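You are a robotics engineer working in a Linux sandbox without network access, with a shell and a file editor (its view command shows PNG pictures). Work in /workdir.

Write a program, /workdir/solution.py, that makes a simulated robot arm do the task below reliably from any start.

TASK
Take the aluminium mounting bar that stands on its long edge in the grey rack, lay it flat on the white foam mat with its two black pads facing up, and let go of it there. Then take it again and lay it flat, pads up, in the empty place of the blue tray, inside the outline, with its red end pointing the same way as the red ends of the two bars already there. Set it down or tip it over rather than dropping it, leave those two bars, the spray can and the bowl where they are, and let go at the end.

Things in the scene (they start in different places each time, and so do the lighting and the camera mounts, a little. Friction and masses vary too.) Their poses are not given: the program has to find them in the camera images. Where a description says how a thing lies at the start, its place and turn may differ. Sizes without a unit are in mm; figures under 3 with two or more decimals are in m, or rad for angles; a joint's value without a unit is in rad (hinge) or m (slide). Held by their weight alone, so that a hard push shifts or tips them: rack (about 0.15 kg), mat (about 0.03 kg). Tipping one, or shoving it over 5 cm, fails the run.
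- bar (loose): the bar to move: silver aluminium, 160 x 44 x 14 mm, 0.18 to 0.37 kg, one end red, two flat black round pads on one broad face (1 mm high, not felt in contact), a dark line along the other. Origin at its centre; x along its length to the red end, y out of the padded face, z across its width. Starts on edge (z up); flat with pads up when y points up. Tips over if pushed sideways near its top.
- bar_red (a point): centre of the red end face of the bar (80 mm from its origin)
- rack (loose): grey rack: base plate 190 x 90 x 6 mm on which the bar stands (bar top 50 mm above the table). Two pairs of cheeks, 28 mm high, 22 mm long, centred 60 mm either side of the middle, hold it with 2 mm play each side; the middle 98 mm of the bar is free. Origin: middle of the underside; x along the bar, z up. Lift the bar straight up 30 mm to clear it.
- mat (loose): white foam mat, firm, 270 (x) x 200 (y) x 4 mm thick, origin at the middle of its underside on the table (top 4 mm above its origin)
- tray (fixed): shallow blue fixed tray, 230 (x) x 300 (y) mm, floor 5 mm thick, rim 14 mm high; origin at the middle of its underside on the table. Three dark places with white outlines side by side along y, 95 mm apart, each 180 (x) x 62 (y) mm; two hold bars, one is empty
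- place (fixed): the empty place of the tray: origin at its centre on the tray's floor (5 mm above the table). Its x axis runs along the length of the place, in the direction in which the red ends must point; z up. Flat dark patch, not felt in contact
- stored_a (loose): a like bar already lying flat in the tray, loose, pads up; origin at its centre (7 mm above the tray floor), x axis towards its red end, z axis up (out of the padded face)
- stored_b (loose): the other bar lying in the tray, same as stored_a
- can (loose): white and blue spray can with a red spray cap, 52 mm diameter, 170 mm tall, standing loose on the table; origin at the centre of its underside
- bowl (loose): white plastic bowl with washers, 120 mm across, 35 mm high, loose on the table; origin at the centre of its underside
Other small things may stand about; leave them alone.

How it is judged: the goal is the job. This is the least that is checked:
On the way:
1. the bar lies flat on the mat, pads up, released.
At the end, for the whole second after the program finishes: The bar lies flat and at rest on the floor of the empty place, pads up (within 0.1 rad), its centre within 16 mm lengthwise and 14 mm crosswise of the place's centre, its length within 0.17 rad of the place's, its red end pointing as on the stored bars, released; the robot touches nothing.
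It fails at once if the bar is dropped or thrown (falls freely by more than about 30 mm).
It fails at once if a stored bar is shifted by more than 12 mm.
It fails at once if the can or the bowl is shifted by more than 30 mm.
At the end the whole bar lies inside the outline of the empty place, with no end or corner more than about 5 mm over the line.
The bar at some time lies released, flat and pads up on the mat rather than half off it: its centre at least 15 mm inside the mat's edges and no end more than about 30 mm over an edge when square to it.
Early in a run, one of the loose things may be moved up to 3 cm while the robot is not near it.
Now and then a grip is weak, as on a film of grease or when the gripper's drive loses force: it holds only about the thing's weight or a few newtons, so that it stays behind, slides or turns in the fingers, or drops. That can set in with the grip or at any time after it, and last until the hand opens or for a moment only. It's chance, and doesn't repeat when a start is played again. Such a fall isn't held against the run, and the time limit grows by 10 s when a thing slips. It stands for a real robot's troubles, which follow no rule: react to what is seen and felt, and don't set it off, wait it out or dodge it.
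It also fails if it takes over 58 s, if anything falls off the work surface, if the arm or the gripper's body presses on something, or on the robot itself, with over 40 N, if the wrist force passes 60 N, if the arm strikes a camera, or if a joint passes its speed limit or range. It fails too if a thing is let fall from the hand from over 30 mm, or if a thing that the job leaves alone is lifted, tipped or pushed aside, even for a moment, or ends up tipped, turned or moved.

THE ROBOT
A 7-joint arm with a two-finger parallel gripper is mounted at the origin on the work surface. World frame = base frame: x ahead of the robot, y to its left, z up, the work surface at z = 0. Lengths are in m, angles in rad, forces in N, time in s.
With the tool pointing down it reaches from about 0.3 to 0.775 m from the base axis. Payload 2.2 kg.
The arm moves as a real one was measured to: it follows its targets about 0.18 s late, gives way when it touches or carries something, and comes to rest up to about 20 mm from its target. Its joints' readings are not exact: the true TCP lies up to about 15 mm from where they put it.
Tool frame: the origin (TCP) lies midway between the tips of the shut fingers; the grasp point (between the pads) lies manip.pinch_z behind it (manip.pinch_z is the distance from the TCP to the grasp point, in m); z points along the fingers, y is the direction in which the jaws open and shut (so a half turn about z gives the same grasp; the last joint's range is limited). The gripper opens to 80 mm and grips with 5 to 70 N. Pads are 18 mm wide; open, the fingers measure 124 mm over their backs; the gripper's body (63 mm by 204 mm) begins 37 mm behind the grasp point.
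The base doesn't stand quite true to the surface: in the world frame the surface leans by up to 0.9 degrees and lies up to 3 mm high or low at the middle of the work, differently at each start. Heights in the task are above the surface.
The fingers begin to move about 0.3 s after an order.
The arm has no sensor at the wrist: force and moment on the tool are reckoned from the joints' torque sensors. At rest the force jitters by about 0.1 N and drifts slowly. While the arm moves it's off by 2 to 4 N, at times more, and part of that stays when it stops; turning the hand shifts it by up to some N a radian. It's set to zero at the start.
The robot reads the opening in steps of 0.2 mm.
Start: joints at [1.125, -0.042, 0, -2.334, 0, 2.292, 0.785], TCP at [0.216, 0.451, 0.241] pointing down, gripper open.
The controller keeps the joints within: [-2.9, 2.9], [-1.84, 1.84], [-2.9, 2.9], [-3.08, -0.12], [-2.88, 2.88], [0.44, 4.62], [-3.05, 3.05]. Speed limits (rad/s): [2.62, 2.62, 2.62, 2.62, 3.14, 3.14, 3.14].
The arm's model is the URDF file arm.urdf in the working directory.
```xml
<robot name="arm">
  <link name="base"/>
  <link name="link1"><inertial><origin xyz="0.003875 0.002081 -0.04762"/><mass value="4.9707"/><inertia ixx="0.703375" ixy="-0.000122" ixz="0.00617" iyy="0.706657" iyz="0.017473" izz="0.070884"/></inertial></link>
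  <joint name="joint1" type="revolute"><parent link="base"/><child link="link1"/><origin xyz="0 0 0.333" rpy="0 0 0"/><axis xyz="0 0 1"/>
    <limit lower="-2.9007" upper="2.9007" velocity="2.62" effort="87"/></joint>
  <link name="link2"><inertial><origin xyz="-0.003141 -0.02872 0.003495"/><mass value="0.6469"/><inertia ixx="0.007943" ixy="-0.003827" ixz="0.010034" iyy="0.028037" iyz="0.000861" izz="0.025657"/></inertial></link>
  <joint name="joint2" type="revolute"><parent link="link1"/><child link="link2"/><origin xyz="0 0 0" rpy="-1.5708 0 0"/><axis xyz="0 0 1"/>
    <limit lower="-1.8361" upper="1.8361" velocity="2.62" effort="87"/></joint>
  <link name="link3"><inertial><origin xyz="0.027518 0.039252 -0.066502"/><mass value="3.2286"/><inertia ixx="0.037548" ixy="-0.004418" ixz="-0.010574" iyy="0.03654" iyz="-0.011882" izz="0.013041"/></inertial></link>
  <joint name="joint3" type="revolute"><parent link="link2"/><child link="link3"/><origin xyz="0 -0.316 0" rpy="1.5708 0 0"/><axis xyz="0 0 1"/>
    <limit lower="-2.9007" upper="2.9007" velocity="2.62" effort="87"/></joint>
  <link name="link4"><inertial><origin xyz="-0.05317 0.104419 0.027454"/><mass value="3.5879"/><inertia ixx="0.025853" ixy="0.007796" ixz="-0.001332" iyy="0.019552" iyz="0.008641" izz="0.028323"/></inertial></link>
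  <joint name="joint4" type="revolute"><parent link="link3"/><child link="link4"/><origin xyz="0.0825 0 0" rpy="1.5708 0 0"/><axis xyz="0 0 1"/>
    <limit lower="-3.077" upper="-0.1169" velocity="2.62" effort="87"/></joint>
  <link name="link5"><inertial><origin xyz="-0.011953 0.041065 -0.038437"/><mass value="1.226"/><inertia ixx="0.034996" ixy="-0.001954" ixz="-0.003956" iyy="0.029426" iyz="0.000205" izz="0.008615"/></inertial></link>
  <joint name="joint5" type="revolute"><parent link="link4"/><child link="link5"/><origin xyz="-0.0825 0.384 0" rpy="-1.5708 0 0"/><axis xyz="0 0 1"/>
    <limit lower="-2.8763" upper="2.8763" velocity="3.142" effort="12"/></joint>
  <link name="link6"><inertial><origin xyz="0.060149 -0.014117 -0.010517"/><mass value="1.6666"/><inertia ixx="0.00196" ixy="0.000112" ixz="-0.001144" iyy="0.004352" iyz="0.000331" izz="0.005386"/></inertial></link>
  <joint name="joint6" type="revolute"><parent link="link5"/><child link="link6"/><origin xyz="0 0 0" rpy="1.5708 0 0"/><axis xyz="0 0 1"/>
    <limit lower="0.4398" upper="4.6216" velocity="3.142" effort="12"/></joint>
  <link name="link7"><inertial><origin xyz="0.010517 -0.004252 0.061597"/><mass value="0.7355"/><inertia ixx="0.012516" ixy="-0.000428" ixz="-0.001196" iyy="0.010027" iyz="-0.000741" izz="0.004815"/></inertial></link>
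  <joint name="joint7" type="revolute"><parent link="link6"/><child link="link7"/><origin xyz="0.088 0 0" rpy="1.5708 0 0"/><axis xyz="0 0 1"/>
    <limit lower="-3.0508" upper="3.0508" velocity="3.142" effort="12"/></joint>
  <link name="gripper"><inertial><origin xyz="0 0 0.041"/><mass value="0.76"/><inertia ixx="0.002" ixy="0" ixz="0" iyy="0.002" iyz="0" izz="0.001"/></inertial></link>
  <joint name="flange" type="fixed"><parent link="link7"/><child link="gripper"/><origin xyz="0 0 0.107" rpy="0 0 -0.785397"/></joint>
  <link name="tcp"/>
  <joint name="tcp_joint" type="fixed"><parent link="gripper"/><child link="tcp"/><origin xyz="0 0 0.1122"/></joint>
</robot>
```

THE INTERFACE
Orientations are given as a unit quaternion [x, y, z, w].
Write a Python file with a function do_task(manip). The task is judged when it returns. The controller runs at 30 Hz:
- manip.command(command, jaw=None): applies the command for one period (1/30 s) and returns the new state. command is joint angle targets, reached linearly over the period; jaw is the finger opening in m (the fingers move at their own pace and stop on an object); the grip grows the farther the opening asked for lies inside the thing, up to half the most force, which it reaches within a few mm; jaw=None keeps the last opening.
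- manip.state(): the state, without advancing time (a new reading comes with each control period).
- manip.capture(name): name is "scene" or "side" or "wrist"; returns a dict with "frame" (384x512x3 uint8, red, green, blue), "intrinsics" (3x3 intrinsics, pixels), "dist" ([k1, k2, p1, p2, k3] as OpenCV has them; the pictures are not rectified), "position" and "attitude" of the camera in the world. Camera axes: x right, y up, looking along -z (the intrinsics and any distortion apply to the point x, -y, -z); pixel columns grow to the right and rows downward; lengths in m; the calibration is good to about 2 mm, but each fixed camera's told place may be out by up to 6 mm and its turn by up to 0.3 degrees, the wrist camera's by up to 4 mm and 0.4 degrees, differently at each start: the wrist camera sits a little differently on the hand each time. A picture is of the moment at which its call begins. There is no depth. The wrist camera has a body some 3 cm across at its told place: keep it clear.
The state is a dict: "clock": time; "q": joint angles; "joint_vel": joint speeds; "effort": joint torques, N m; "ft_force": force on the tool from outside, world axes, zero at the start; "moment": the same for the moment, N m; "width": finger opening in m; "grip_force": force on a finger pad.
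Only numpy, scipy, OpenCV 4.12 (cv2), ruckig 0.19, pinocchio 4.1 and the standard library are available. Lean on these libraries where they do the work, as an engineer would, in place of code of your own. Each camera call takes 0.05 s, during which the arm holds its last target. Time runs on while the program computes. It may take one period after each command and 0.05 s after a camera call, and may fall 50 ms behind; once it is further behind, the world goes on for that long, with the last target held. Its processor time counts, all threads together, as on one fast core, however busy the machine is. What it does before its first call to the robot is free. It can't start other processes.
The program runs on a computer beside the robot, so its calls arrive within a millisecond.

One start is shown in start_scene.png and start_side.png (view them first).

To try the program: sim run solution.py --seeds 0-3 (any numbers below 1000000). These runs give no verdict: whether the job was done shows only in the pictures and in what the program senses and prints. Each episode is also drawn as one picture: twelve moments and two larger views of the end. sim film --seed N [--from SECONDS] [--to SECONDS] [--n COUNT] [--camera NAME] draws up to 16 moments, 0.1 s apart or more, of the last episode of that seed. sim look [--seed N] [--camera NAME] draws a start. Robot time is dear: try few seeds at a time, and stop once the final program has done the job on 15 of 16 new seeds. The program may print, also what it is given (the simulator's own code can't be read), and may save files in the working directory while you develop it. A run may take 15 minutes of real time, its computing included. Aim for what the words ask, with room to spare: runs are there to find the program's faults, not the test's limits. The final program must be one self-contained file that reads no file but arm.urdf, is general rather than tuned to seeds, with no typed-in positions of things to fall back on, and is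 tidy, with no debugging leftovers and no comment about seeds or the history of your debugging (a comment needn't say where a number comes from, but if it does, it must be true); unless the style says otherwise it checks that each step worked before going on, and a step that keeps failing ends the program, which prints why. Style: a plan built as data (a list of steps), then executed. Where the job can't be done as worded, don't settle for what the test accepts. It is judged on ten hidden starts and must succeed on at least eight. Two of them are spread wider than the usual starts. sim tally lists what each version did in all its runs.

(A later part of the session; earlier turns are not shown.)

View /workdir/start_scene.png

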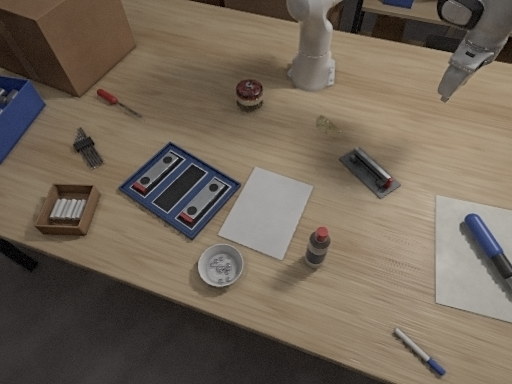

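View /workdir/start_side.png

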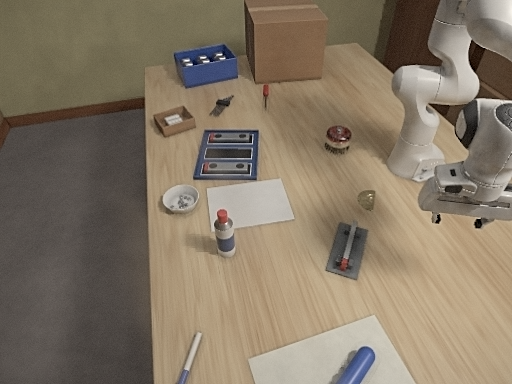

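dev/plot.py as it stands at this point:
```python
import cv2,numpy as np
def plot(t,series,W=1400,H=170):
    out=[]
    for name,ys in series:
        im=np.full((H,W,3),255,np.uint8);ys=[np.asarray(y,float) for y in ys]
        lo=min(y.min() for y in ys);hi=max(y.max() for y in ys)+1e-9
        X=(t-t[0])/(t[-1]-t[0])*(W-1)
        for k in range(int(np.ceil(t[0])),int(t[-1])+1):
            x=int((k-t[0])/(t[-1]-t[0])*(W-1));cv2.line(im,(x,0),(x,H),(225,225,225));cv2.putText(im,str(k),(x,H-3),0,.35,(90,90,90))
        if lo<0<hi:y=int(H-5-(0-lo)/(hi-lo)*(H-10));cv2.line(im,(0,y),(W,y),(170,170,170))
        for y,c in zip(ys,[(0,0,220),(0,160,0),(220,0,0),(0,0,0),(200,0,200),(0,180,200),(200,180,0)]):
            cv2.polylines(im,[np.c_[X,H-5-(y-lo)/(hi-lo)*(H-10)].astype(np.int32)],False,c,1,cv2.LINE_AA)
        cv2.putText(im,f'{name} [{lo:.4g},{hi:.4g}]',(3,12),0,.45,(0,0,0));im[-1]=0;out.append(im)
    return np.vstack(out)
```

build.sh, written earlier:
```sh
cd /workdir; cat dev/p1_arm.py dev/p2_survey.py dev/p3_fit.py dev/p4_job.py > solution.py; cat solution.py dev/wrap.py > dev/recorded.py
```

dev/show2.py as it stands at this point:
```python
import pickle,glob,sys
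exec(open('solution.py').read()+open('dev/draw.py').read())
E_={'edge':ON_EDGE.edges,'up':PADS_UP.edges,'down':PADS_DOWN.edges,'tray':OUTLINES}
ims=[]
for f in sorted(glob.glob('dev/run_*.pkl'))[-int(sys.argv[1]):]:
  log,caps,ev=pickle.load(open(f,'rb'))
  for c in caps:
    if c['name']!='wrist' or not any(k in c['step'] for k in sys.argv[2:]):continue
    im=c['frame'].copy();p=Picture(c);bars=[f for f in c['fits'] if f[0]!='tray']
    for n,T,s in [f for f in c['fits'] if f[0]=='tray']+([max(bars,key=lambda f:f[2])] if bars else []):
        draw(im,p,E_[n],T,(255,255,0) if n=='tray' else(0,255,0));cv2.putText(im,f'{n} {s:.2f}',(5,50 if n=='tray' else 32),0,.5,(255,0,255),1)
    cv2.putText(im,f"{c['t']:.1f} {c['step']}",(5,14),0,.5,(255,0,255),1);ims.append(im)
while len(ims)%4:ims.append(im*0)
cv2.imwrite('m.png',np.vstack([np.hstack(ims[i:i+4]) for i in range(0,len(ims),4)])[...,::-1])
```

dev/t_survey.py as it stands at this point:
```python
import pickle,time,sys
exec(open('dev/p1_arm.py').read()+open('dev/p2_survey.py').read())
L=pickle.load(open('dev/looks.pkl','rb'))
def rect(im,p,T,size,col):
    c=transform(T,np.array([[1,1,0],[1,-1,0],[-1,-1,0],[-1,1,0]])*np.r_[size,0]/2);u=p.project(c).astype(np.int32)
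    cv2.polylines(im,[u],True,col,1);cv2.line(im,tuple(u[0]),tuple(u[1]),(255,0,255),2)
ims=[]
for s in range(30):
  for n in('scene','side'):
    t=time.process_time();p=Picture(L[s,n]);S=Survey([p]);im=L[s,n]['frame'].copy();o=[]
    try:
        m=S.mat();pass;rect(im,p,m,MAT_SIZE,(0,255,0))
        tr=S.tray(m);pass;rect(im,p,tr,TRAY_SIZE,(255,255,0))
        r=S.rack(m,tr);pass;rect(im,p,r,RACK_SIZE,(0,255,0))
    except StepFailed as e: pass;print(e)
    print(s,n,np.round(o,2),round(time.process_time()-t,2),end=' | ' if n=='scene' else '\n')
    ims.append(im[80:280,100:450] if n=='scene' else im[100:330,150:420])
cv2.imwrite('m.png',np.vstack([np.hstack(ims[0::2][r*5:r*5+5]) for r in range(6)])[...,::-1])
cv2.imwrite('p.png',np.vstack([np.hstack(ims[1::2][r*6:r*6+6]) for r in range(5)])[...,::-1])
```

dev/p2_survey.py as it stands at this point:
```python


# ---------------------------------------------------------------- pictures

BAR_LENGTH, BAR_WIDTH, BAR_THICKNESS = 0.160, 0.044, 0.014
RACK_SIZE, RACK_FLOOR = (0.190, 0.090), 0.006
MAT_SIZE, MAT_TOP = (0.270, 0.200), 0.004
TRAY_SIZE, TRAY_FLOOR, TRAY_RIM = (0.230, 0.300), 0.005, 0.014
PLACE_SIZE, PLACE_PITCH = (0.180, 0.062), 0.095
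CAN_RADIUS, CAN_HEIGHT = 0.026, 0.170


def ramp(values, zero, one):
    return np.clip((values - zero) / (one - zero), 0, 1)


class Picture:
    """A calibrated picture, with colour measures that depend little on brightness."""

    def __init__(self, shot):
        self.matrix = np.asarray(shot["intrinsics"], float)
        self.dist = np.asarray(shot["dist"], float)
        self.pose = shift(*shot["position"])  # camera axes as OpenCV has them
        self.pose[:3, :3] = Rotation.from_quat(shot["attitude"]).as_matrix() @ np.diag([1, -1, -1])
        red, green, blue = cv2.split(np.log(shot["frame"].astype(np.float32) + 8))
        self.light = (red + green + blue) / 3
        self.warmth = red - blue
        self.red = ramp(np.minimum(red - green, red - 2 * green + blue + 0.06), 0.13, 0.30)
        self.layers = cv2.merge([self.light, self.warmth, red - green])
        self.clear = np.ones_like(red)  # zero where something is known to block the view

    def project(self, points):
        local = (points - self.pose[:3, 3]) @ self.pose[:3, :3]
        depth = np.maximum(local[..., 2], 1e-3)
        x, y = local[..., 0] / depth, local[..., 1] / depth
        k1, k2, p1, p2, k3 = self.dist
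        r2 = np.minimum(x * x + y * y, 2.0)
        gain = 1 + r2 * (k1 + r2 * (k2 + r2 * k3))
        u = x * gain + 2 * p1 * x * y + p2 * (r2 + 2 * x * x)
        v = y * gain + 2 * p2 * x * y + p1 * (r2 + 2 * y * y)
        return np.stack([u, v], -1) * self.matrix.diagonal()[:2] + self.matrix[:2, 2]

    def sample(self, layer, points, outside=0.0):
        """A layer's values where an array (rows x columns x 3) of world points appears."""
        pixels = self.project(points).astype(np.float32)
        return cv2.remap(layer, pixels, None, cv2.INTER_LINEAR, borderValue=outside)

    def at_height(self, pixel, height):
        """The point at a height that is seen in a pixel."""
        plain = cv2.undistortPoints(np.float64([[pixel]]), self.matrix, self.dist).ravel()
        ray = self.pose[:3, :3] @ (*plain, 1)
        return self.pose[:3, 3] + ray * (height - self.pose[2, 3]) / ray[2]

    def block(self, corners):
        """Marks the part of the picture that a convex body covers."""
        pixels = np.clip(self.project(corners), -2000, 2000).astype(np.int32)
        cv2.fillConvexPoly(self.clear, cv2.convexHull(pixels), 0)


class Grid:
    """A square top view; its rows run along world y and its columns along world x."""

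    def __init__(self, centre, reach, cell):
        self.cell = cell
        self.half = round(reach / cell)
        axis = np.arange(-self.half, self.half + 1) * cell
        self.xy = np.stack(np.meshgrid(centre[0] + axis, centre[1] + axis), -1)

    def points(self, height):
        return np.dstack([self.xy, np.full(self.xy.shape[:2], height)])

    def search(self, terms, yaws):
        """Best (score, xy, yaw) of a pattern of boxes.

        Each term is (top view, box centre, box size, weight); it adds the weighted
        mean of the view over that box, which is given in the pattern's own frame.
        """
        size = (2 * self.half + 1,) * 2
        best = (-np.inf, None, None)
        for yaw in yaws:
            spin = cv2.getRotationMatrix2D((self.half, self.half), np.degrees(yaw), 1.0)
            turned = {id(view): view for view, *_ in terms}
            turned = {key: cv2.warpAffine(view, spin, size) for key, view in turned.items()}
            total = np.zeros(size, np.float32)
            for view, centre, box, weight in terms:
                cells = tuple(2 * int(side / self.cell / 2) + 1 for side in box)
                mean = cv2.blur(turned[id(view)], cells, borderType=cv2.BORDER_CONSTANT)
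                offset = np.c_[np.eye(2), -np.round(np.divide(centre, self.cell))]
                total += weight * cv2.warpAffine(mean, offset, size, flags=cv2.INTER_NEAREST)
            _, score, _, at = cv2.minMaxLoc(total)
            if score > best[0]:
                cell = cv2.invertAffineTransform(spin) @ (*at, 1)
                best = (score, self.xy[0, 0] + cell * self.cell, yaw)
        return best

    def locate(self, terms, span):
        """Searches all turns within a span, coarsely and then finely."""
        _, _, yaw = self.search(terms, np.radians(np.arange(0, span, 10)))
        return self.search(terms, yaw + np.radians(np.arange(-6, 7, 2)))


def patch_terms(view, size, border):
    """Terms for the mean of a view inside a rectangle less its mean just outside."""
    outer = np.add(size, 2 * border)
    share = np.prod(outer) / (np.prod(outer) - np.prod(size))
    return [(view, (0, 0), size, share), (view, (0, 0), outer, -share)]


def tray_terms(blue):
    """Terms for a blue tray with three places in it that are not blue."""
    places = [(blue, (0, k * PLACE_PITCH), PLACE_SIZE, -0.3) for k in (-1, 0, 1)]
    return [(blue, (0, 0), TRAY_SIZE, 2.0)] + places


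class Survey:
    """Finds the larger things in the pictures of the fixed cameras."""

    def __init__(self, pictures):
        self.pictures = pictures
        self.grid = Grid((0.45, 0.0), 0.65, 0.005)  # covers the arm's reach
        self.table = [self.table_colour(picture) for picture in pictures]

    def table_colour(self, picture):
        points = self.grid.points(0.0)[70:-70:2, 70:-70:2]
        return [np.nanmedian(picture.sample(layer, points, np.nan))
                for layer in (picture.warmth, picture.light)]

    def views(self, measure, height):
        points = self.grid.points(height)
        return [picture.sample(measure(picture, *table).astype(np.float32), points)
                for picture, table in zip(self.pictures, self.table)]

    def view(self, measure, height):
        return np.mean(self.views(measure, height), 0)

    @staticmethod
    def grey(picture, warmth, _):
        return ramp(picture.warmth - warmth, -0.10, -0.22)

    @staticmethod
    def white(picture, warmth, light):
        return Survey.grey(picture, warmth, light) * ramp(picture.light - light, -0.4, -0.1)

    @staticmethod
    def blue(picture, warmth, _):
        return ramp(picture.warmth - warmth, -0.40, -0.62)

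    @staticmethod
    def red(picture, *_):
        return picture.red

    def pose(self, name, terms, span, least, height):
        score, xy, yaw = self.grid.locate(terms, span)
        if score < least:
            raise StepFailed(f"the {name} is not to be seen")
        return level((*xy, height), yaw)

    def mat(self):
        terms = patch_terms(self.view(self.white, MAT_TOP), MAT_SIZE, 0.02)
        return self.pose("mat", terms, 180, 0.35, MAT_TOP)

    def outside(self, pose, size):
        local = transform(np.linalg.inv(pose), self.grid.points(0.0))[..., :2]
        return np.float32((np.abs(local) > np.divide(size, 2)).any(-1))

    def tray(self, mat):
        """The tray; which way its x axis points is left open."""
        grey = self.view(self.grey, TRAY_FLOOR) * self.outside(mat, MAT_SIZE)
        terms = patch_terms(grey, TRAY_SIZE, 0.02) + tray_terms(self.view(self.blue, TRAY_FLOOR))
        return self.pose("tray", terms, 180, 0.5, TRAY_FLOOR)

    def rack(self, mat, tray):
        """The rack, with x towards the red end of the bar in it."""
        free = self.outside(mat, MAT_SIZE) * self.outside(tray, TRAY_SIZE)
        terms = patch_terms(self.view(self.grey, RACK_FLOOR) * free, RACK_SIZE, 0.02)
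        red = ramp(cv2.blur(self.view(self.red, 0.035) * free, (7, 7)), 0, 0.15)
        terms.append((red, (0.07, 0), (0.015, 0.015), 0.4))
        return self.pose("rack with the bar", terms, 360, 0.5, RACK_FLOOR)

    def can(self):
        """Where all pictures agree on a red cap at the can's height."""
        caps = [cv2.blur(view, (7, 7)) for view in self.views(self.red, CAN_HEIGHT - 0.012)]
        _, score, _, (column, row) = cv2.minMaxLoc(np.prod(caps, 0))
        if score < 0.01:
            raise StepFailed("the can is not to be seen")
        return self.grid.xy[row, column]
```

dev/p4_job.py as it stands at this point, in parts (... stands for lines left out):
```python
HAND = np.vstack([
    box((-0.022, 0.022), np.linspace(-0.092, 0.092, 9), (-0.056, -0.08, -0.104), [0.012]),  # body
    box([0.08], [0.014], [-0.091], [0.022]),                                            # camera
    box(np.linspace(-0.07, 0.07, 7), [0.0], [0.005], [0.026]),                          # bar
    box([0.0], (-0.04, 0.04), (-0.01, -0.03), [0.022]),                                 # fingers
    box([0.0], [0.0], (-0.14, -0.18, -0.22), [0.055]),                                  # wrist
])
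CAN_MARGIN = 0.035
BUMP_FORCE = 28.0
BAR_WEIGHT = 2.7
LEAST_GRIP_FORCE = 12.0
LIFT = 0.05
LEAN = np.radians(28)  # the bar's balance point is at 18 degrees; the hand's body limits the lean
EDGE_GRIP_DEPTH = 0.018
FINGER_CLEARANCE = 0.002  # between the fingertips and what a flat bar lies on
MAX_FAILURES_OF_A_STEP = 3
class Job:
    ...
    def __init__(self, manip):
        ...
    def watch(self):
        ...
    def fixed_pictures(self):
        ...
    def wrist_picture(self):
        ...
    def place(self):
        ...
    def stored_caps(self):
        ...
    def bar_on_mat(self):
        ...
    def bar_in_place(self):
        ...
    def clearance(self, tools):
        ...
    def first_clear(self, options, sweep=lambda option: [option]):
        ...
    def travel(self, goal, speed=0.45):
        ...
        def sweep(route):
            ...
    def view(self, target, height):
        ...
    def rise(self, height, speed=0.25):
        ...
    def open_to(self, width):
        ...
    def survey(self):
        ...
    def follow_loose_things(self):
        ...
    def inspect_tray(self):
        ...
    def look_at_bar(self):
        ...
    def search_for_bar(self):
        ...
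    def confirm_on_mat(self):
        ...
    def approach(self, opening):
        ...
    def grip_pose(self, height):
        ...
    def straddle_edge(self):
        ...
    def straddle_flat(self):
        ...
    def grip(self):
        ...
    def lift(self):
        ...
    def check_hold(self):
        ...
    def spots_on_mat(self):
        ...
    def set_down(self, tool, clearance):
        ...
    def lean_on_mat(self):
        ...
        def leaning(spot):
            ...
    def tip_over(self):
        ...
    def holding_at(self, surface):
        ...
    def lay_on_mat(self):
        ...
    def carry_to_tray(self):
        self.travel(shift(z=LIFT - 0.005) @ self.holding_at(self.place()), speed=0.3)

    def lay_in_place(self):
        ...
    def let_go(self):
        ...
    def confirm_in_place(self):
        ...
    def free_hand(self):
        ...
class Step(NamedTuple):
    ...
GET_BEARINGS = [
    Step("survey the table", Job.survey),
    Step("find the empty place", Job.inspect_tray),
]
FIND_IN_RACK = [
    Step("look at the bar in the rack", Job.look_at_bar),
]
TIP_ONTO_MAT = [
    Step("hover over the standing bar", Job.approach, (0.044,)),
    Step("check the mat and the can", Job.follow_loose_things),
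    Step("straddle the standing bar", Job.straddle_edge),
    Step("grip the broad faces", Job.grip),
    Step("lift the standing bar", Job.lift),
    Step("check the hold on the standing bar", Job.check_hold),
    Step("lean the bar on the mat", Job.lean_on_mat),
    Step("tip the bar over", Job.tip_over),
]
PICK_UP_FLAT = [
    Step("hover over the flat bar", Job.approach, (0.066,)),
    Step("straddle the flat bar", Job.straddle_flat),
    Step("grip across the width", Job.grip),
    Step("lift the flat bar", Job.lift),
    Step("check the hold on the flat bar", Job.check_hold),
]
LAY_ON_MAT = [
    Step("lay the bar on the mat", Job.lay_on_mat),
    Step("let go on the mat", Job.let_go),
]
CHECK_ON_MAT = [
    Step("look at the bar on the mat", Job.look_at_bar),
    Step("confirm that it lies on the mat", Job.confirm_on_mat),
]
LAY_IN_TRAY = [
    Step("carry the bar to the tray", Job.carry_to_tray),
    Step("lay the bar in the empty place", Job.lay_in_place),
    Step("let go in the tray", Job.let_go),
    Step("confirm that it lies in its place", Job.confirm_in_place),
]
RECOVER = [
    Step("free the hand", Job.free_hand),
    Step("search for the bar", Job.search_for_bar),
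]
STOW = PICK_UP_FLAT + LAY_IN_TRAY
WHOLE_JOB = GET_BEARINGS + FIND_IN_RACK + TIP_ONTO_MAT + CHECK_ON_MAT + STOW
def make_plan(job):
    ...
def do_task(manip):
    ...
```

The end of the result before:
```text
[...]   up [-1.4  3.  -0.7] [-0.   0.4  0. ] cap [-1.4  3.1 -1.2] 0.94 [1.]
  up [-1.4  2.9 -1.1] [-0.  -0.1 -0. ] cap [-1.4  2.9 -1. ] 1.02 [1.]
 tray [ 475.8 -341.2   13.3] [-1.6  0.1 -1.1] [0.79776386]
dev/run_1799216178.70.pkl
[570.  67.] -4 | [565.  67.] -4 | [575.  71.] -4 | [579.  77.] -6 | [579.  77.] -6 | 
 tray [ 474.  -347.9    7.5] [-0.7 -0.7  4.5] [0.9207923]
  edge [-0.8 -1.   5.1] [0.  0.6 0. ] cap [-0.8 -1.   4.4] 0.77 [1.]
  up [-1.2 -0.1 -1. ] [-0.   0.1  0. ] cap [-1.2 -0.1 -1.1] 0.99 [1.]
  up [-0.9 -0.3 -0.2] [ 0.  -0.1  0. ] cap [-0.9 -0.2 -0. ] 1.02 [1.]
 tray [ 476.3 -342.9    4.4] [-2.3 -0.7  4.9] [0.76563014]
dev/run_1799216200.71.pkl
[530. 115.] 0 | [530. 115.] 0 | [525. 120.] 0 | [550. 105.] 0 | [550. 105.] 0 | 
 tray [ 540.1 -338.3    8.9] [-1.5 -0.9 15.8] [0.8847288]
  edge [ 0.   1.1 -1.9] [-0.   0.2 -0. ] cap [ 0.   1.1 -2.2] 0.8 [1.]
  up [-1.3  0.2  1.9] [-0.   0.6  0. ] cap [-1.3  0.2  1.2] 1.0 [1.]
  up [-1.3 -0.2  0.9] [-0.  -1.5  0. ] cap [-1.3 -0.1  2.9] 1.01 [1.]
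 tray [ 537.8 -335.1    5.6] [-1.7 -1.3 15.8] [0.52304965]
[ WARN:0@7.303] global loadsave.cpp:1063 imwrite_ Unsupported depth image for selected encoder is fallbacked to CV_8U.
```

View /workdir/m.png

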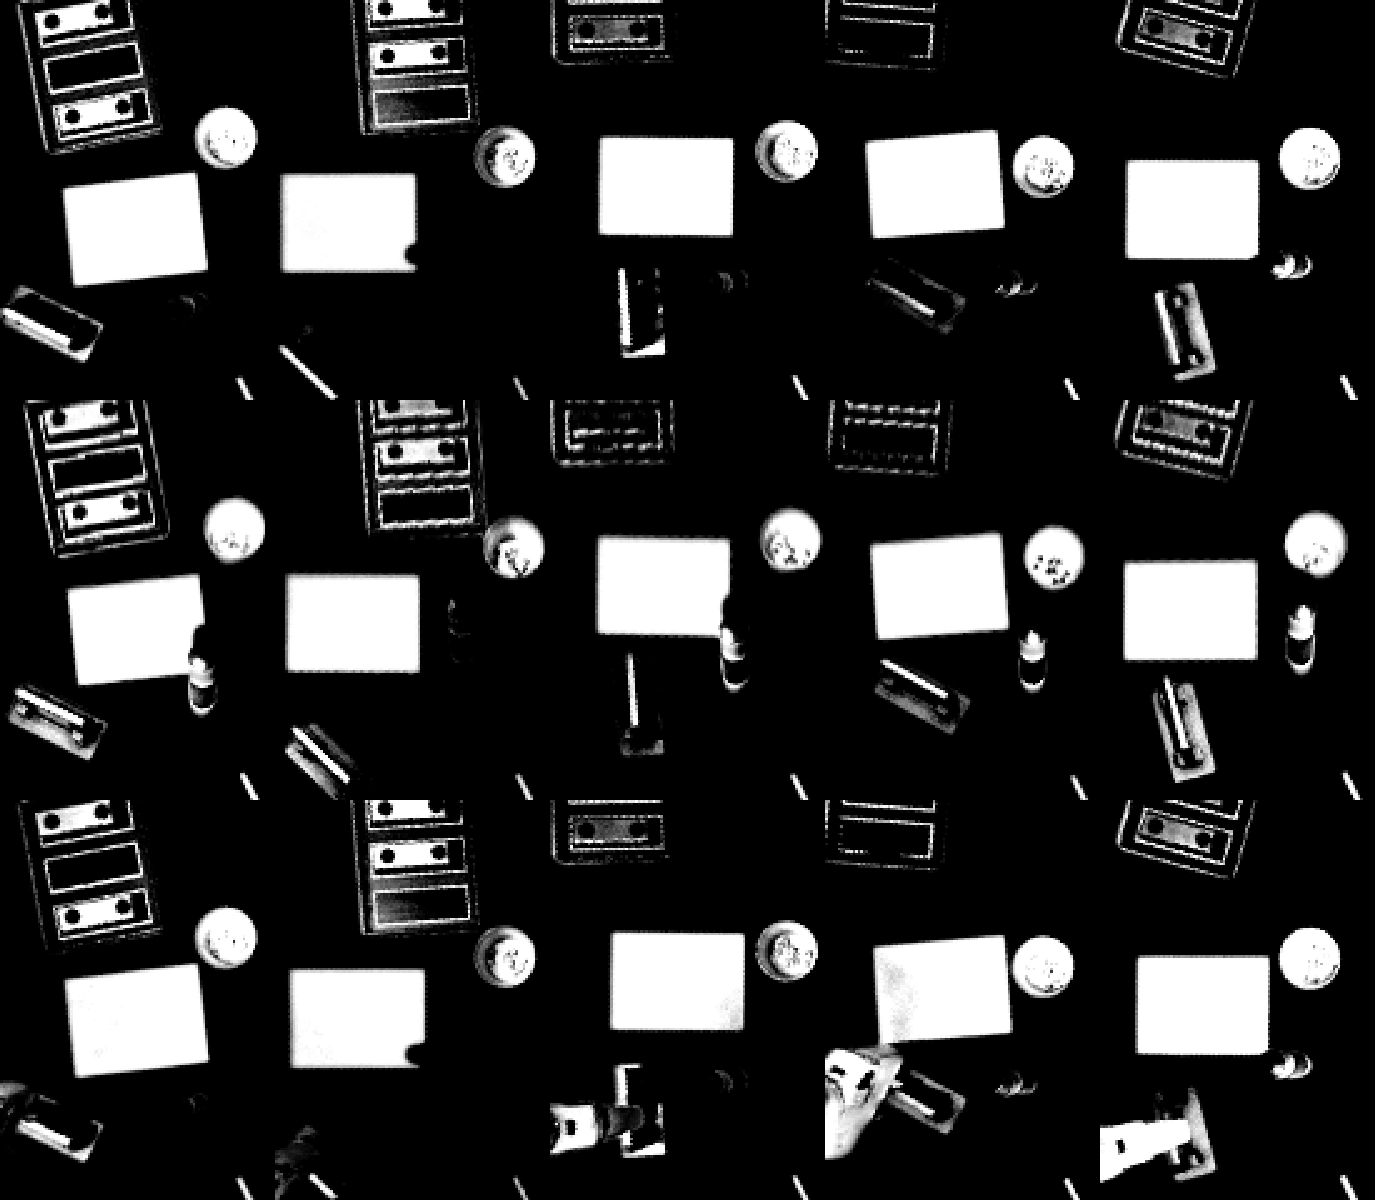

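```bash
cd /workdir; cat > dev/cal2.py <<'E'
import pickle,glob
exec(open('solution.py').read())
O=place_outline(-1) + place_outline(0) + place_outline(1)
for f in sorted(glob.glob('dev/run_*.pkl')):
    for c in pickle.load(open(f,'rb'))[1]:
      for n,T,s in c['fits']:
        if n!='tray':continue
        p=Picture(c)
        if 'lay' not in c['step']:T=O.fit(p,T,(.003,.002,.0015,.0015),(.05,.05,.2))
        out=[]
        for kind in(BLUER,DARKER):
          E=Edges.rectangle(np.zeros(2), TRAY_SIZE, (20, 20), kind).raised(.009)
          o=np.linspace(-.007,.007,81);P=transform(T,E.points);N=E.normals@T[:3,:3].T
          cc,seen=E.contrast(p,P+o[:,None,None]*N,N,.0009);d=np.where(seen.all(0)&(cc.max(0)>.1),o[cc.argmax(0)],np.nan).reshape(4,20);out.append((np.nanmedian(d,1)*1e3).round(1))
        print(c['step'][:12],(transform(np.linalg.inv(T),p.pose[:3,3])*1e3).round(),*out)
E
python3 -W ignore dev/cal2.py
```

```text
find the emp [ 93.   2. 281.] [-6.1  nan -5.3 -5.2] [-6.   nan -6.1 -5.2]
lay the bar  [ 82. -16. 142.] [nan nan nan nan] [nan nan nan nan]
confirm that [107.   0. 209.] [-6.1  0.2 -1.2 -5.1] [-6.1 -4.9 -6.5 -5.1]
find the emp [ 94.   1. 284.] [-5.1  0.  -0.7 -5.6] [-5.4 -5.2 -5.4 -5.8]
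lay the bar  [ 76.  73. 142.] [ nan  nan  nan -1.4] [ nan  nan  nan -6.1]
confirm that [105.  93. 211.] [-5.9  0.   nan  0. ] [-5.9 -5.6  nan -5.2]
find the emp [ 99.   6. 283.] [-5.7  0.3 -0.4 -5.4] [-5.8 -5.2 -5.6 -5.3]
lay the bar  [ 74. -24. 143.] [nan nan nan nan] [nan nan nan nan]
confirm that [103.  -3. 210.] [-6.   0.  -1.  -5.3] [-6.  -5.2 -6.3 -5.2]
find the emp [114.  23. 287.] [-6.1 -0.5 -0.3 -6.5] [-6.1 -5.1 -5.4 -6.6]
lay the bar  [ 76.  74. 140.] [ nan  nan  nan -6.6] [ nan  nan  nan -6.9]
confirm that [107.  94. 208.] [-6.2 -0.5  nan -1.6] [-3.9 -5.2  nan -6.3]
find the emp [109.   7. 286.] [-1.1 -4.4 -0.1 -5.2] [-5.2 -4.8 -5.1 -5.2]
```

```bash
cd /workdir; python3 - <<'E'
s=open('dev/p2_survey.py').read()
s=s.replace("        self.layers = cv2.merge([self.light, self.warmth, red - green])","        # All shades of blue count alike, so that shadows in the tray make no colour edge.\n        self.layers = cv2.merge([self.light, np.maximum(self.warmth, -0.25), red - green])")
open('dev/p2_survey.py','w').write(s)
E
sh dev/build.sh; python3 -W ignore dev/cal2.py | cut -c1-60; python3 dev/t2.py | grep tray
```

```text
find the emp [ 94.   3. 281.] [-0.8  nan  0.   0.2] [-6.   n
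lay the bar  [ 82. -16. 142.] [nan nan nan nan] [nan nan nan
confirm that [107.   0. 209.] [-1.2  0.3 -0.7  0. ] [-6.1 -4
find the emp [ 94.   1. 284.] [-0.9  0.2 -0.4 -0.3] [-5.4 -5
lay the bar  [ 76.  73. 142.] [ nan  nan  nan -1.1] [ nan  n
confirm that [105.  92. 211.] [-1.2  0.3  nan  0.2] [-5.9 -5
find the emp [ 99.   6. 283.] [-0.5  0.3 -0.4 -0.4] [-5.8 -5
lay the bar  [ 74. -24. 143.] [nan nan nan nan] [nan nan nan
confirm that [103.  -3. 210.] [-1.1  0.2 -0.5 -0.4] [-6.  -5
find the emp [114.  23. 287.] [-1.6 -0.3  0.  -1.6] [-6.1 -5
lay the bar  [ 76.  74. 140.] [ nan  nan  nan -2.1] [ nan  n
confirm that [107.  94. 208.] [-1.5 -0.2  nan -1.2] [-2.1 -5
find the emp [110.   7. 286.] [-0.1  0.1  0.5  0. ] [-5.1 -4
 tray [ 550.2 -177.1   13.9] [ -0.3  -0.8 -10.9] [0.98717911]
 tray [ 548.8 -173.9   13.2] [  0.   -1.2 -10.6] [0.68567351]
 tray [ 647.8 -197.8   12.2] [-1.4 -0.3 -4.3] [0.98746411]
 tray [ 648.9 -192.2   13.5] [-1.3 -0.5 -4. ] [0.76339885]
 tray [ 476.1 -345.4   14.3] [-1.2  0.2 -1.4] [0.99555317]
 tray [ 475.8 -341.2   13.3] [-1.5  0.1 -1.1] [0.7936337]
 tray [ 474.  -347.9    7.5] [-0.7 -0.7  4.5] [0.91473879]
 tray [ 475.4 -341.5    7.8] [-1.  -0.8  4.8] [0.80410746]
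 tray [ 540.1 -338.2    9.1] [-1.5 -0.9 15.8] [0.87253567]
 tray [ 537.6 -335.2    5.8] [-1.8 -1.3 15.8] [0.51976825]
[ WARN:0@5.488] global loadsave.cpp:1063 imwrite_ Unsupported depth image for selected encoder is fallbacked to CV_8U.
```

```bash
cd /workdir; python3 - <<'E'
s=open('dev/p4_job.py').read()
s=s.replace("""        self.travel(shift(z=LIFT - 0.005) @ self.holding_at(self.place()), speed=0.3)""","""        \"\"\"Stops a little to one side, where the camera sees the outline past the bar.\"\"\"
        self.travel(self.holding_at(self.place() @ shift(0, 0.006, LIFT - 0.005)), speed=0.3)""")
open('dev/p4_job.py','w').write(s)
E
sh dev/build.sh; sim run dev/recorded.py --seeds 5-10 > dev/out.txt; grep -E "seed|peaks|fail|held|IN PLACE|ON MAT| s: |free|search|Trace|Error" dev/out.txt | cut -c1-190
cat > dev/grips.py <<'E'
import pickle,glob,sys,numpy as np,cv2
from plot import plot
out=[]
for f in sorted(glob.glob('dev/run_*.pkl'))[-int(sys.argv[1]):]:
    log,caps,ev=pickle.load(open(f,'rb'));G=lambda k:np.array([s[k] for s,r in log]).T
    out.append(plot(G('clock'),[('grip,w,fz',[G('grip_force'),G('width')*500,G('ft_force')[2]*2])],W=1800,H=130))
cv2.imwrite('p.png',np.vstack(out))
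E
python3 dev/grips.py 10
```

View /workdir/p.png

```text
seed 5: ran (30.61 s, 0.72 s of it while the program computed)
  peaks (forces smoothed over 0.04 s; joint_speed as a share of its limit): {'wrist_N': 10.55, 'joint_speed': 0.45}
     10.6 check the hold on the standi z83.6 w13.9 g35    held [ 0.1 -0.2 13.9] [ 0.  -3.6  0. ] 0.77  
     17.4 confirm that it lies on the  z143.2 w67.9 g0   ON MAT [ 2.3 -9.  12.5] [ 0.  -0.2  0.4]   
     22.5 check the hold on the flat b z58.6 w43.7 g35    held [-0.9 -0.6  9.5] [-0.   1.1  0. ] 0.99  
     27.0 lay the bar in the empty pla z7.8 w43.7 g35    held [-0.9 -0.5  8.9] [-0.   0.3  0. ] 1.01 [ 532.8 -343.8    1.8] [-0.9 -0.3 12. ] 
     29.2 confirm that it lies in its  z122.8 w55.9 g0 up [ 554.6 -441.3   17.3] [ 0.4  1.  11.8] 1.15 IN PLACE [ 1.6 -3.1 13. ] [ 1.6  1.3 -0. ]    
    29.2 s: the bar lies in its place.
seed 6: ran (31.18 s, 0.97 s of it while the program computed)
  peaks (forces smoothed over 0.04 s; joint_speed as a share of its limit): {'wrist_N': 7.38, 'joint_speed': 0.47}
     10.8 check the hold on the standi z92.9 w13.9 g34    held [ 0.3 -1.4 18.5] [ 0.  -2.3  0. ] 0.62  
     19.0 confirm that it lies on the  z142.4 w67.9 g0   ON MAT [ 2.8 13.  21.5] [ 0.  -0.  -0.4]   
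     24.3 check the hold on the flat b z64.2 w43.7 g35    held [-0.2 -0.4 14.9] [-0.   2.7  0. ] 1.00  
     27.8 lay the bar in the empty pla z15.9 w43.7 g35    held [-0.3 -0.7 14.8] [-0.   2.1  0. ] 1.01 [ 399.3 -262.7   16.9] [-0.8  0.4 10.3] 
     29.8 confirm that it lies in its  z136.1 w55.9 g0 up [ 401.1 -266.2   30.1] [-1.7  1.4 10.6] 1.15 IN PLACE [ 0.9 -2.  13. ] [-0.7  1.1  0.4]    
    29.8 s: the bar lies in its place.
seed 7: ran (31.17 s, 0.96 s of it while the program computed)
  peaks (forces smoothed over 0.04 s; joint_speed as a share of its limit): {'wrist_N': 8.75, 'joint_speed': 0.44}
     11.4 check the hold on the standi z91.2 w13.9 g35    held [ 0.4  3.1 17.8] [-0.   1.1 -0. ] 0.76  
     18.8 confirm that it lies on the  z142.5 w67.9 g0   ON MAT [ 3.8 12.  21.9] [ 0.  -0.2 -0.8]   
     23.9 check the hold on the flat b z65.6 w43.7 g35    held [-0.9  1.6 13.3] [-0.   0.8  0. ] 0.98  
     27.8 lay the bar in the empty pla z9.2 w43.7 g35    held [-0.6  1.5 13. ] [-0.  -0.5  0. ] 1.01 [ 457.6 -338.6    9.3] [-0.6 -0.7  2.6] 
     29.8 confirm that it lies in its  z127.6 w55.9 g0 up [ 454.6 -246.8   23.8] [ 0.5 -2.1  2.5] 1.13 IN PLACE [ 0.8 -1.2 15.5] [ 1.4 -1.   0.1]    
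    29.8 s: the bar lies in its place.
seed 8: ran (39.03 s, 1.42 s of it while the program computed)
  peaks (forces smoothed over 0.04 s; joint_speed as a share of its limit): {'wrist_N': 11.65, 'joint_speed': 0.45}
     11.1 check the hold on the standi z86.1 w13.9 g35    held [ 0.6  1.3 16.1] [-0.  -3.5  0. ] 0.70  
     17.9 confirm that it lies on the  z143.0 w67.9 g0   ON MAT [ 4.  15.8 17.5] [ 0.  -0.2 -0.2]   
    20.9 s: 'straddle the flat bar' failed: the hand ran into something
     22.0 free the hand                z98.9 w66.0 g0      
     24.5 search for the bar           z147.3 w66.0 g0 up [485.2  68.5  22.7] [-1.  -1.  -4.3] 1.12     
     29.4 check the hold on the flat b z60.7 w43.7 g35    held [-0.4  2.2 12.8] [-0.   2.1 -0. ] 0.96  
     31.7 lay the bar in the empty pla z61.9 w43.7 g35    held [-0.4  2.1 12.8] [-0.   1.7 -0. ] 1.00 [ 586.5 -312.5   13.7] [-1.4 -0.4 -2.8] 
    31.7 s: 'lay the bar in the empty place' failed: the tray's outlines are not where they were expected
     35.1 free the hand                z99.3 w55.7 g0      
     37.6 search for the bar           z151.5 w55.7 g0 up [ 582.5 -406.2   27.7] [-1.5 -1.1 -3.3] 1.13     
    37.6 s: the bar lies in its place.
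seed 9: ran (29.79 s, 0.28 s of it while the program computed)
  peaks (forces smoothed over 0.04 s; joint_speed as a share of its limit): {'wrist_N': 7.88, 'joint_speed': 0.45}
     10.3 check the hold on the standi z85.5 w13.9 g35    held [-0.4  0.1 12.3] [-0.  -1.4 -0. ] 0.69  
     17.3 confirm that it lies on the  z142.5 w67.9 g0   ON MAT [ -5.2 -11.9  16.7] [   0.    -0.2 -179.8]   
     22.1 check the hold on the flat b z60.9 w43.7 g35    held [-0.3 -0.7 13.1] [-0.   1.9  0. ] 0.89  
     26.1 lay the bar in the empty pla z16.6 w43.7 g35    held [-0.3 -0.8 12.5] [-0.   0.9  0. ] 1.01 [ 578.6 -323.3   12.1] [-1.4 -0.  10. ] 
     28.3 confirm that it lies in its  z133.8 w55.9 g0 up [ 597.1 -421.7   28.9] [0.  0.5 9.9] 1.15 IN PLACE [ 1.4 -3.5 13.3] [2.2 0.4 0.1]    
    28.3 s: the bar lies in its place.
seed 10: ran (29.43 s, 0.15 s of it while the program computed)
  peaks (forces smoothed over 0.04 s; joint_speed as a share of its limit): {'wrist_N': 9.07, 'joint_speed': 0.48}
      9.8 check the hold on the standi z88.1 w13.9 g35    held [-0.5  3.3 15.9] [-0.  -2.4 -0. ] 0.70  
     16.7 confirm that it lies on the  z142.9 w67.9 g0   ON MAT [ 2.9  3.3 17.3] [-0.  -0.   0.4]   
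     21.9 check the hold on the flat b z63.9 w43.7 g35    held [-1.4  3.  10.2] [-0.  2. -0.] 0.92  
     25.9 lay the bar in the empty pla z13.8 w43.7 g35    held [-1.3  2.7  9.8] [-0.   1.1 -0.1] 1.01 [ 547.3 -247.4    8. ] [-0.8  0.1 15.3] 
     28.0 confirm that it lies in its  z128.3 w55.9 g0 up [ 574.6 -342.5   24. ] [-2.2 -0.1 15.2] 1.15 IN PLACE [ 1.5 -2.7 13.1] [-0.9 -0.3  0. ]    
    28.0 s: the bar lies in its place.
seed 5 drawn, picture: /workdir/pics/film_14_5.png
seed 6 drawn, picture: /workdir/pics/film_14_6.png
seed 7 drawn, picture: /workdir/pics/film_14_7.png
seed 8 drawn, picture: /workdir/pics/film_14_8.png
seed 9 drawn, picture: /workdir/pics/film_14_9.png
seed 10 drawn, picture: /workdir/pics/film_14_10.png
```

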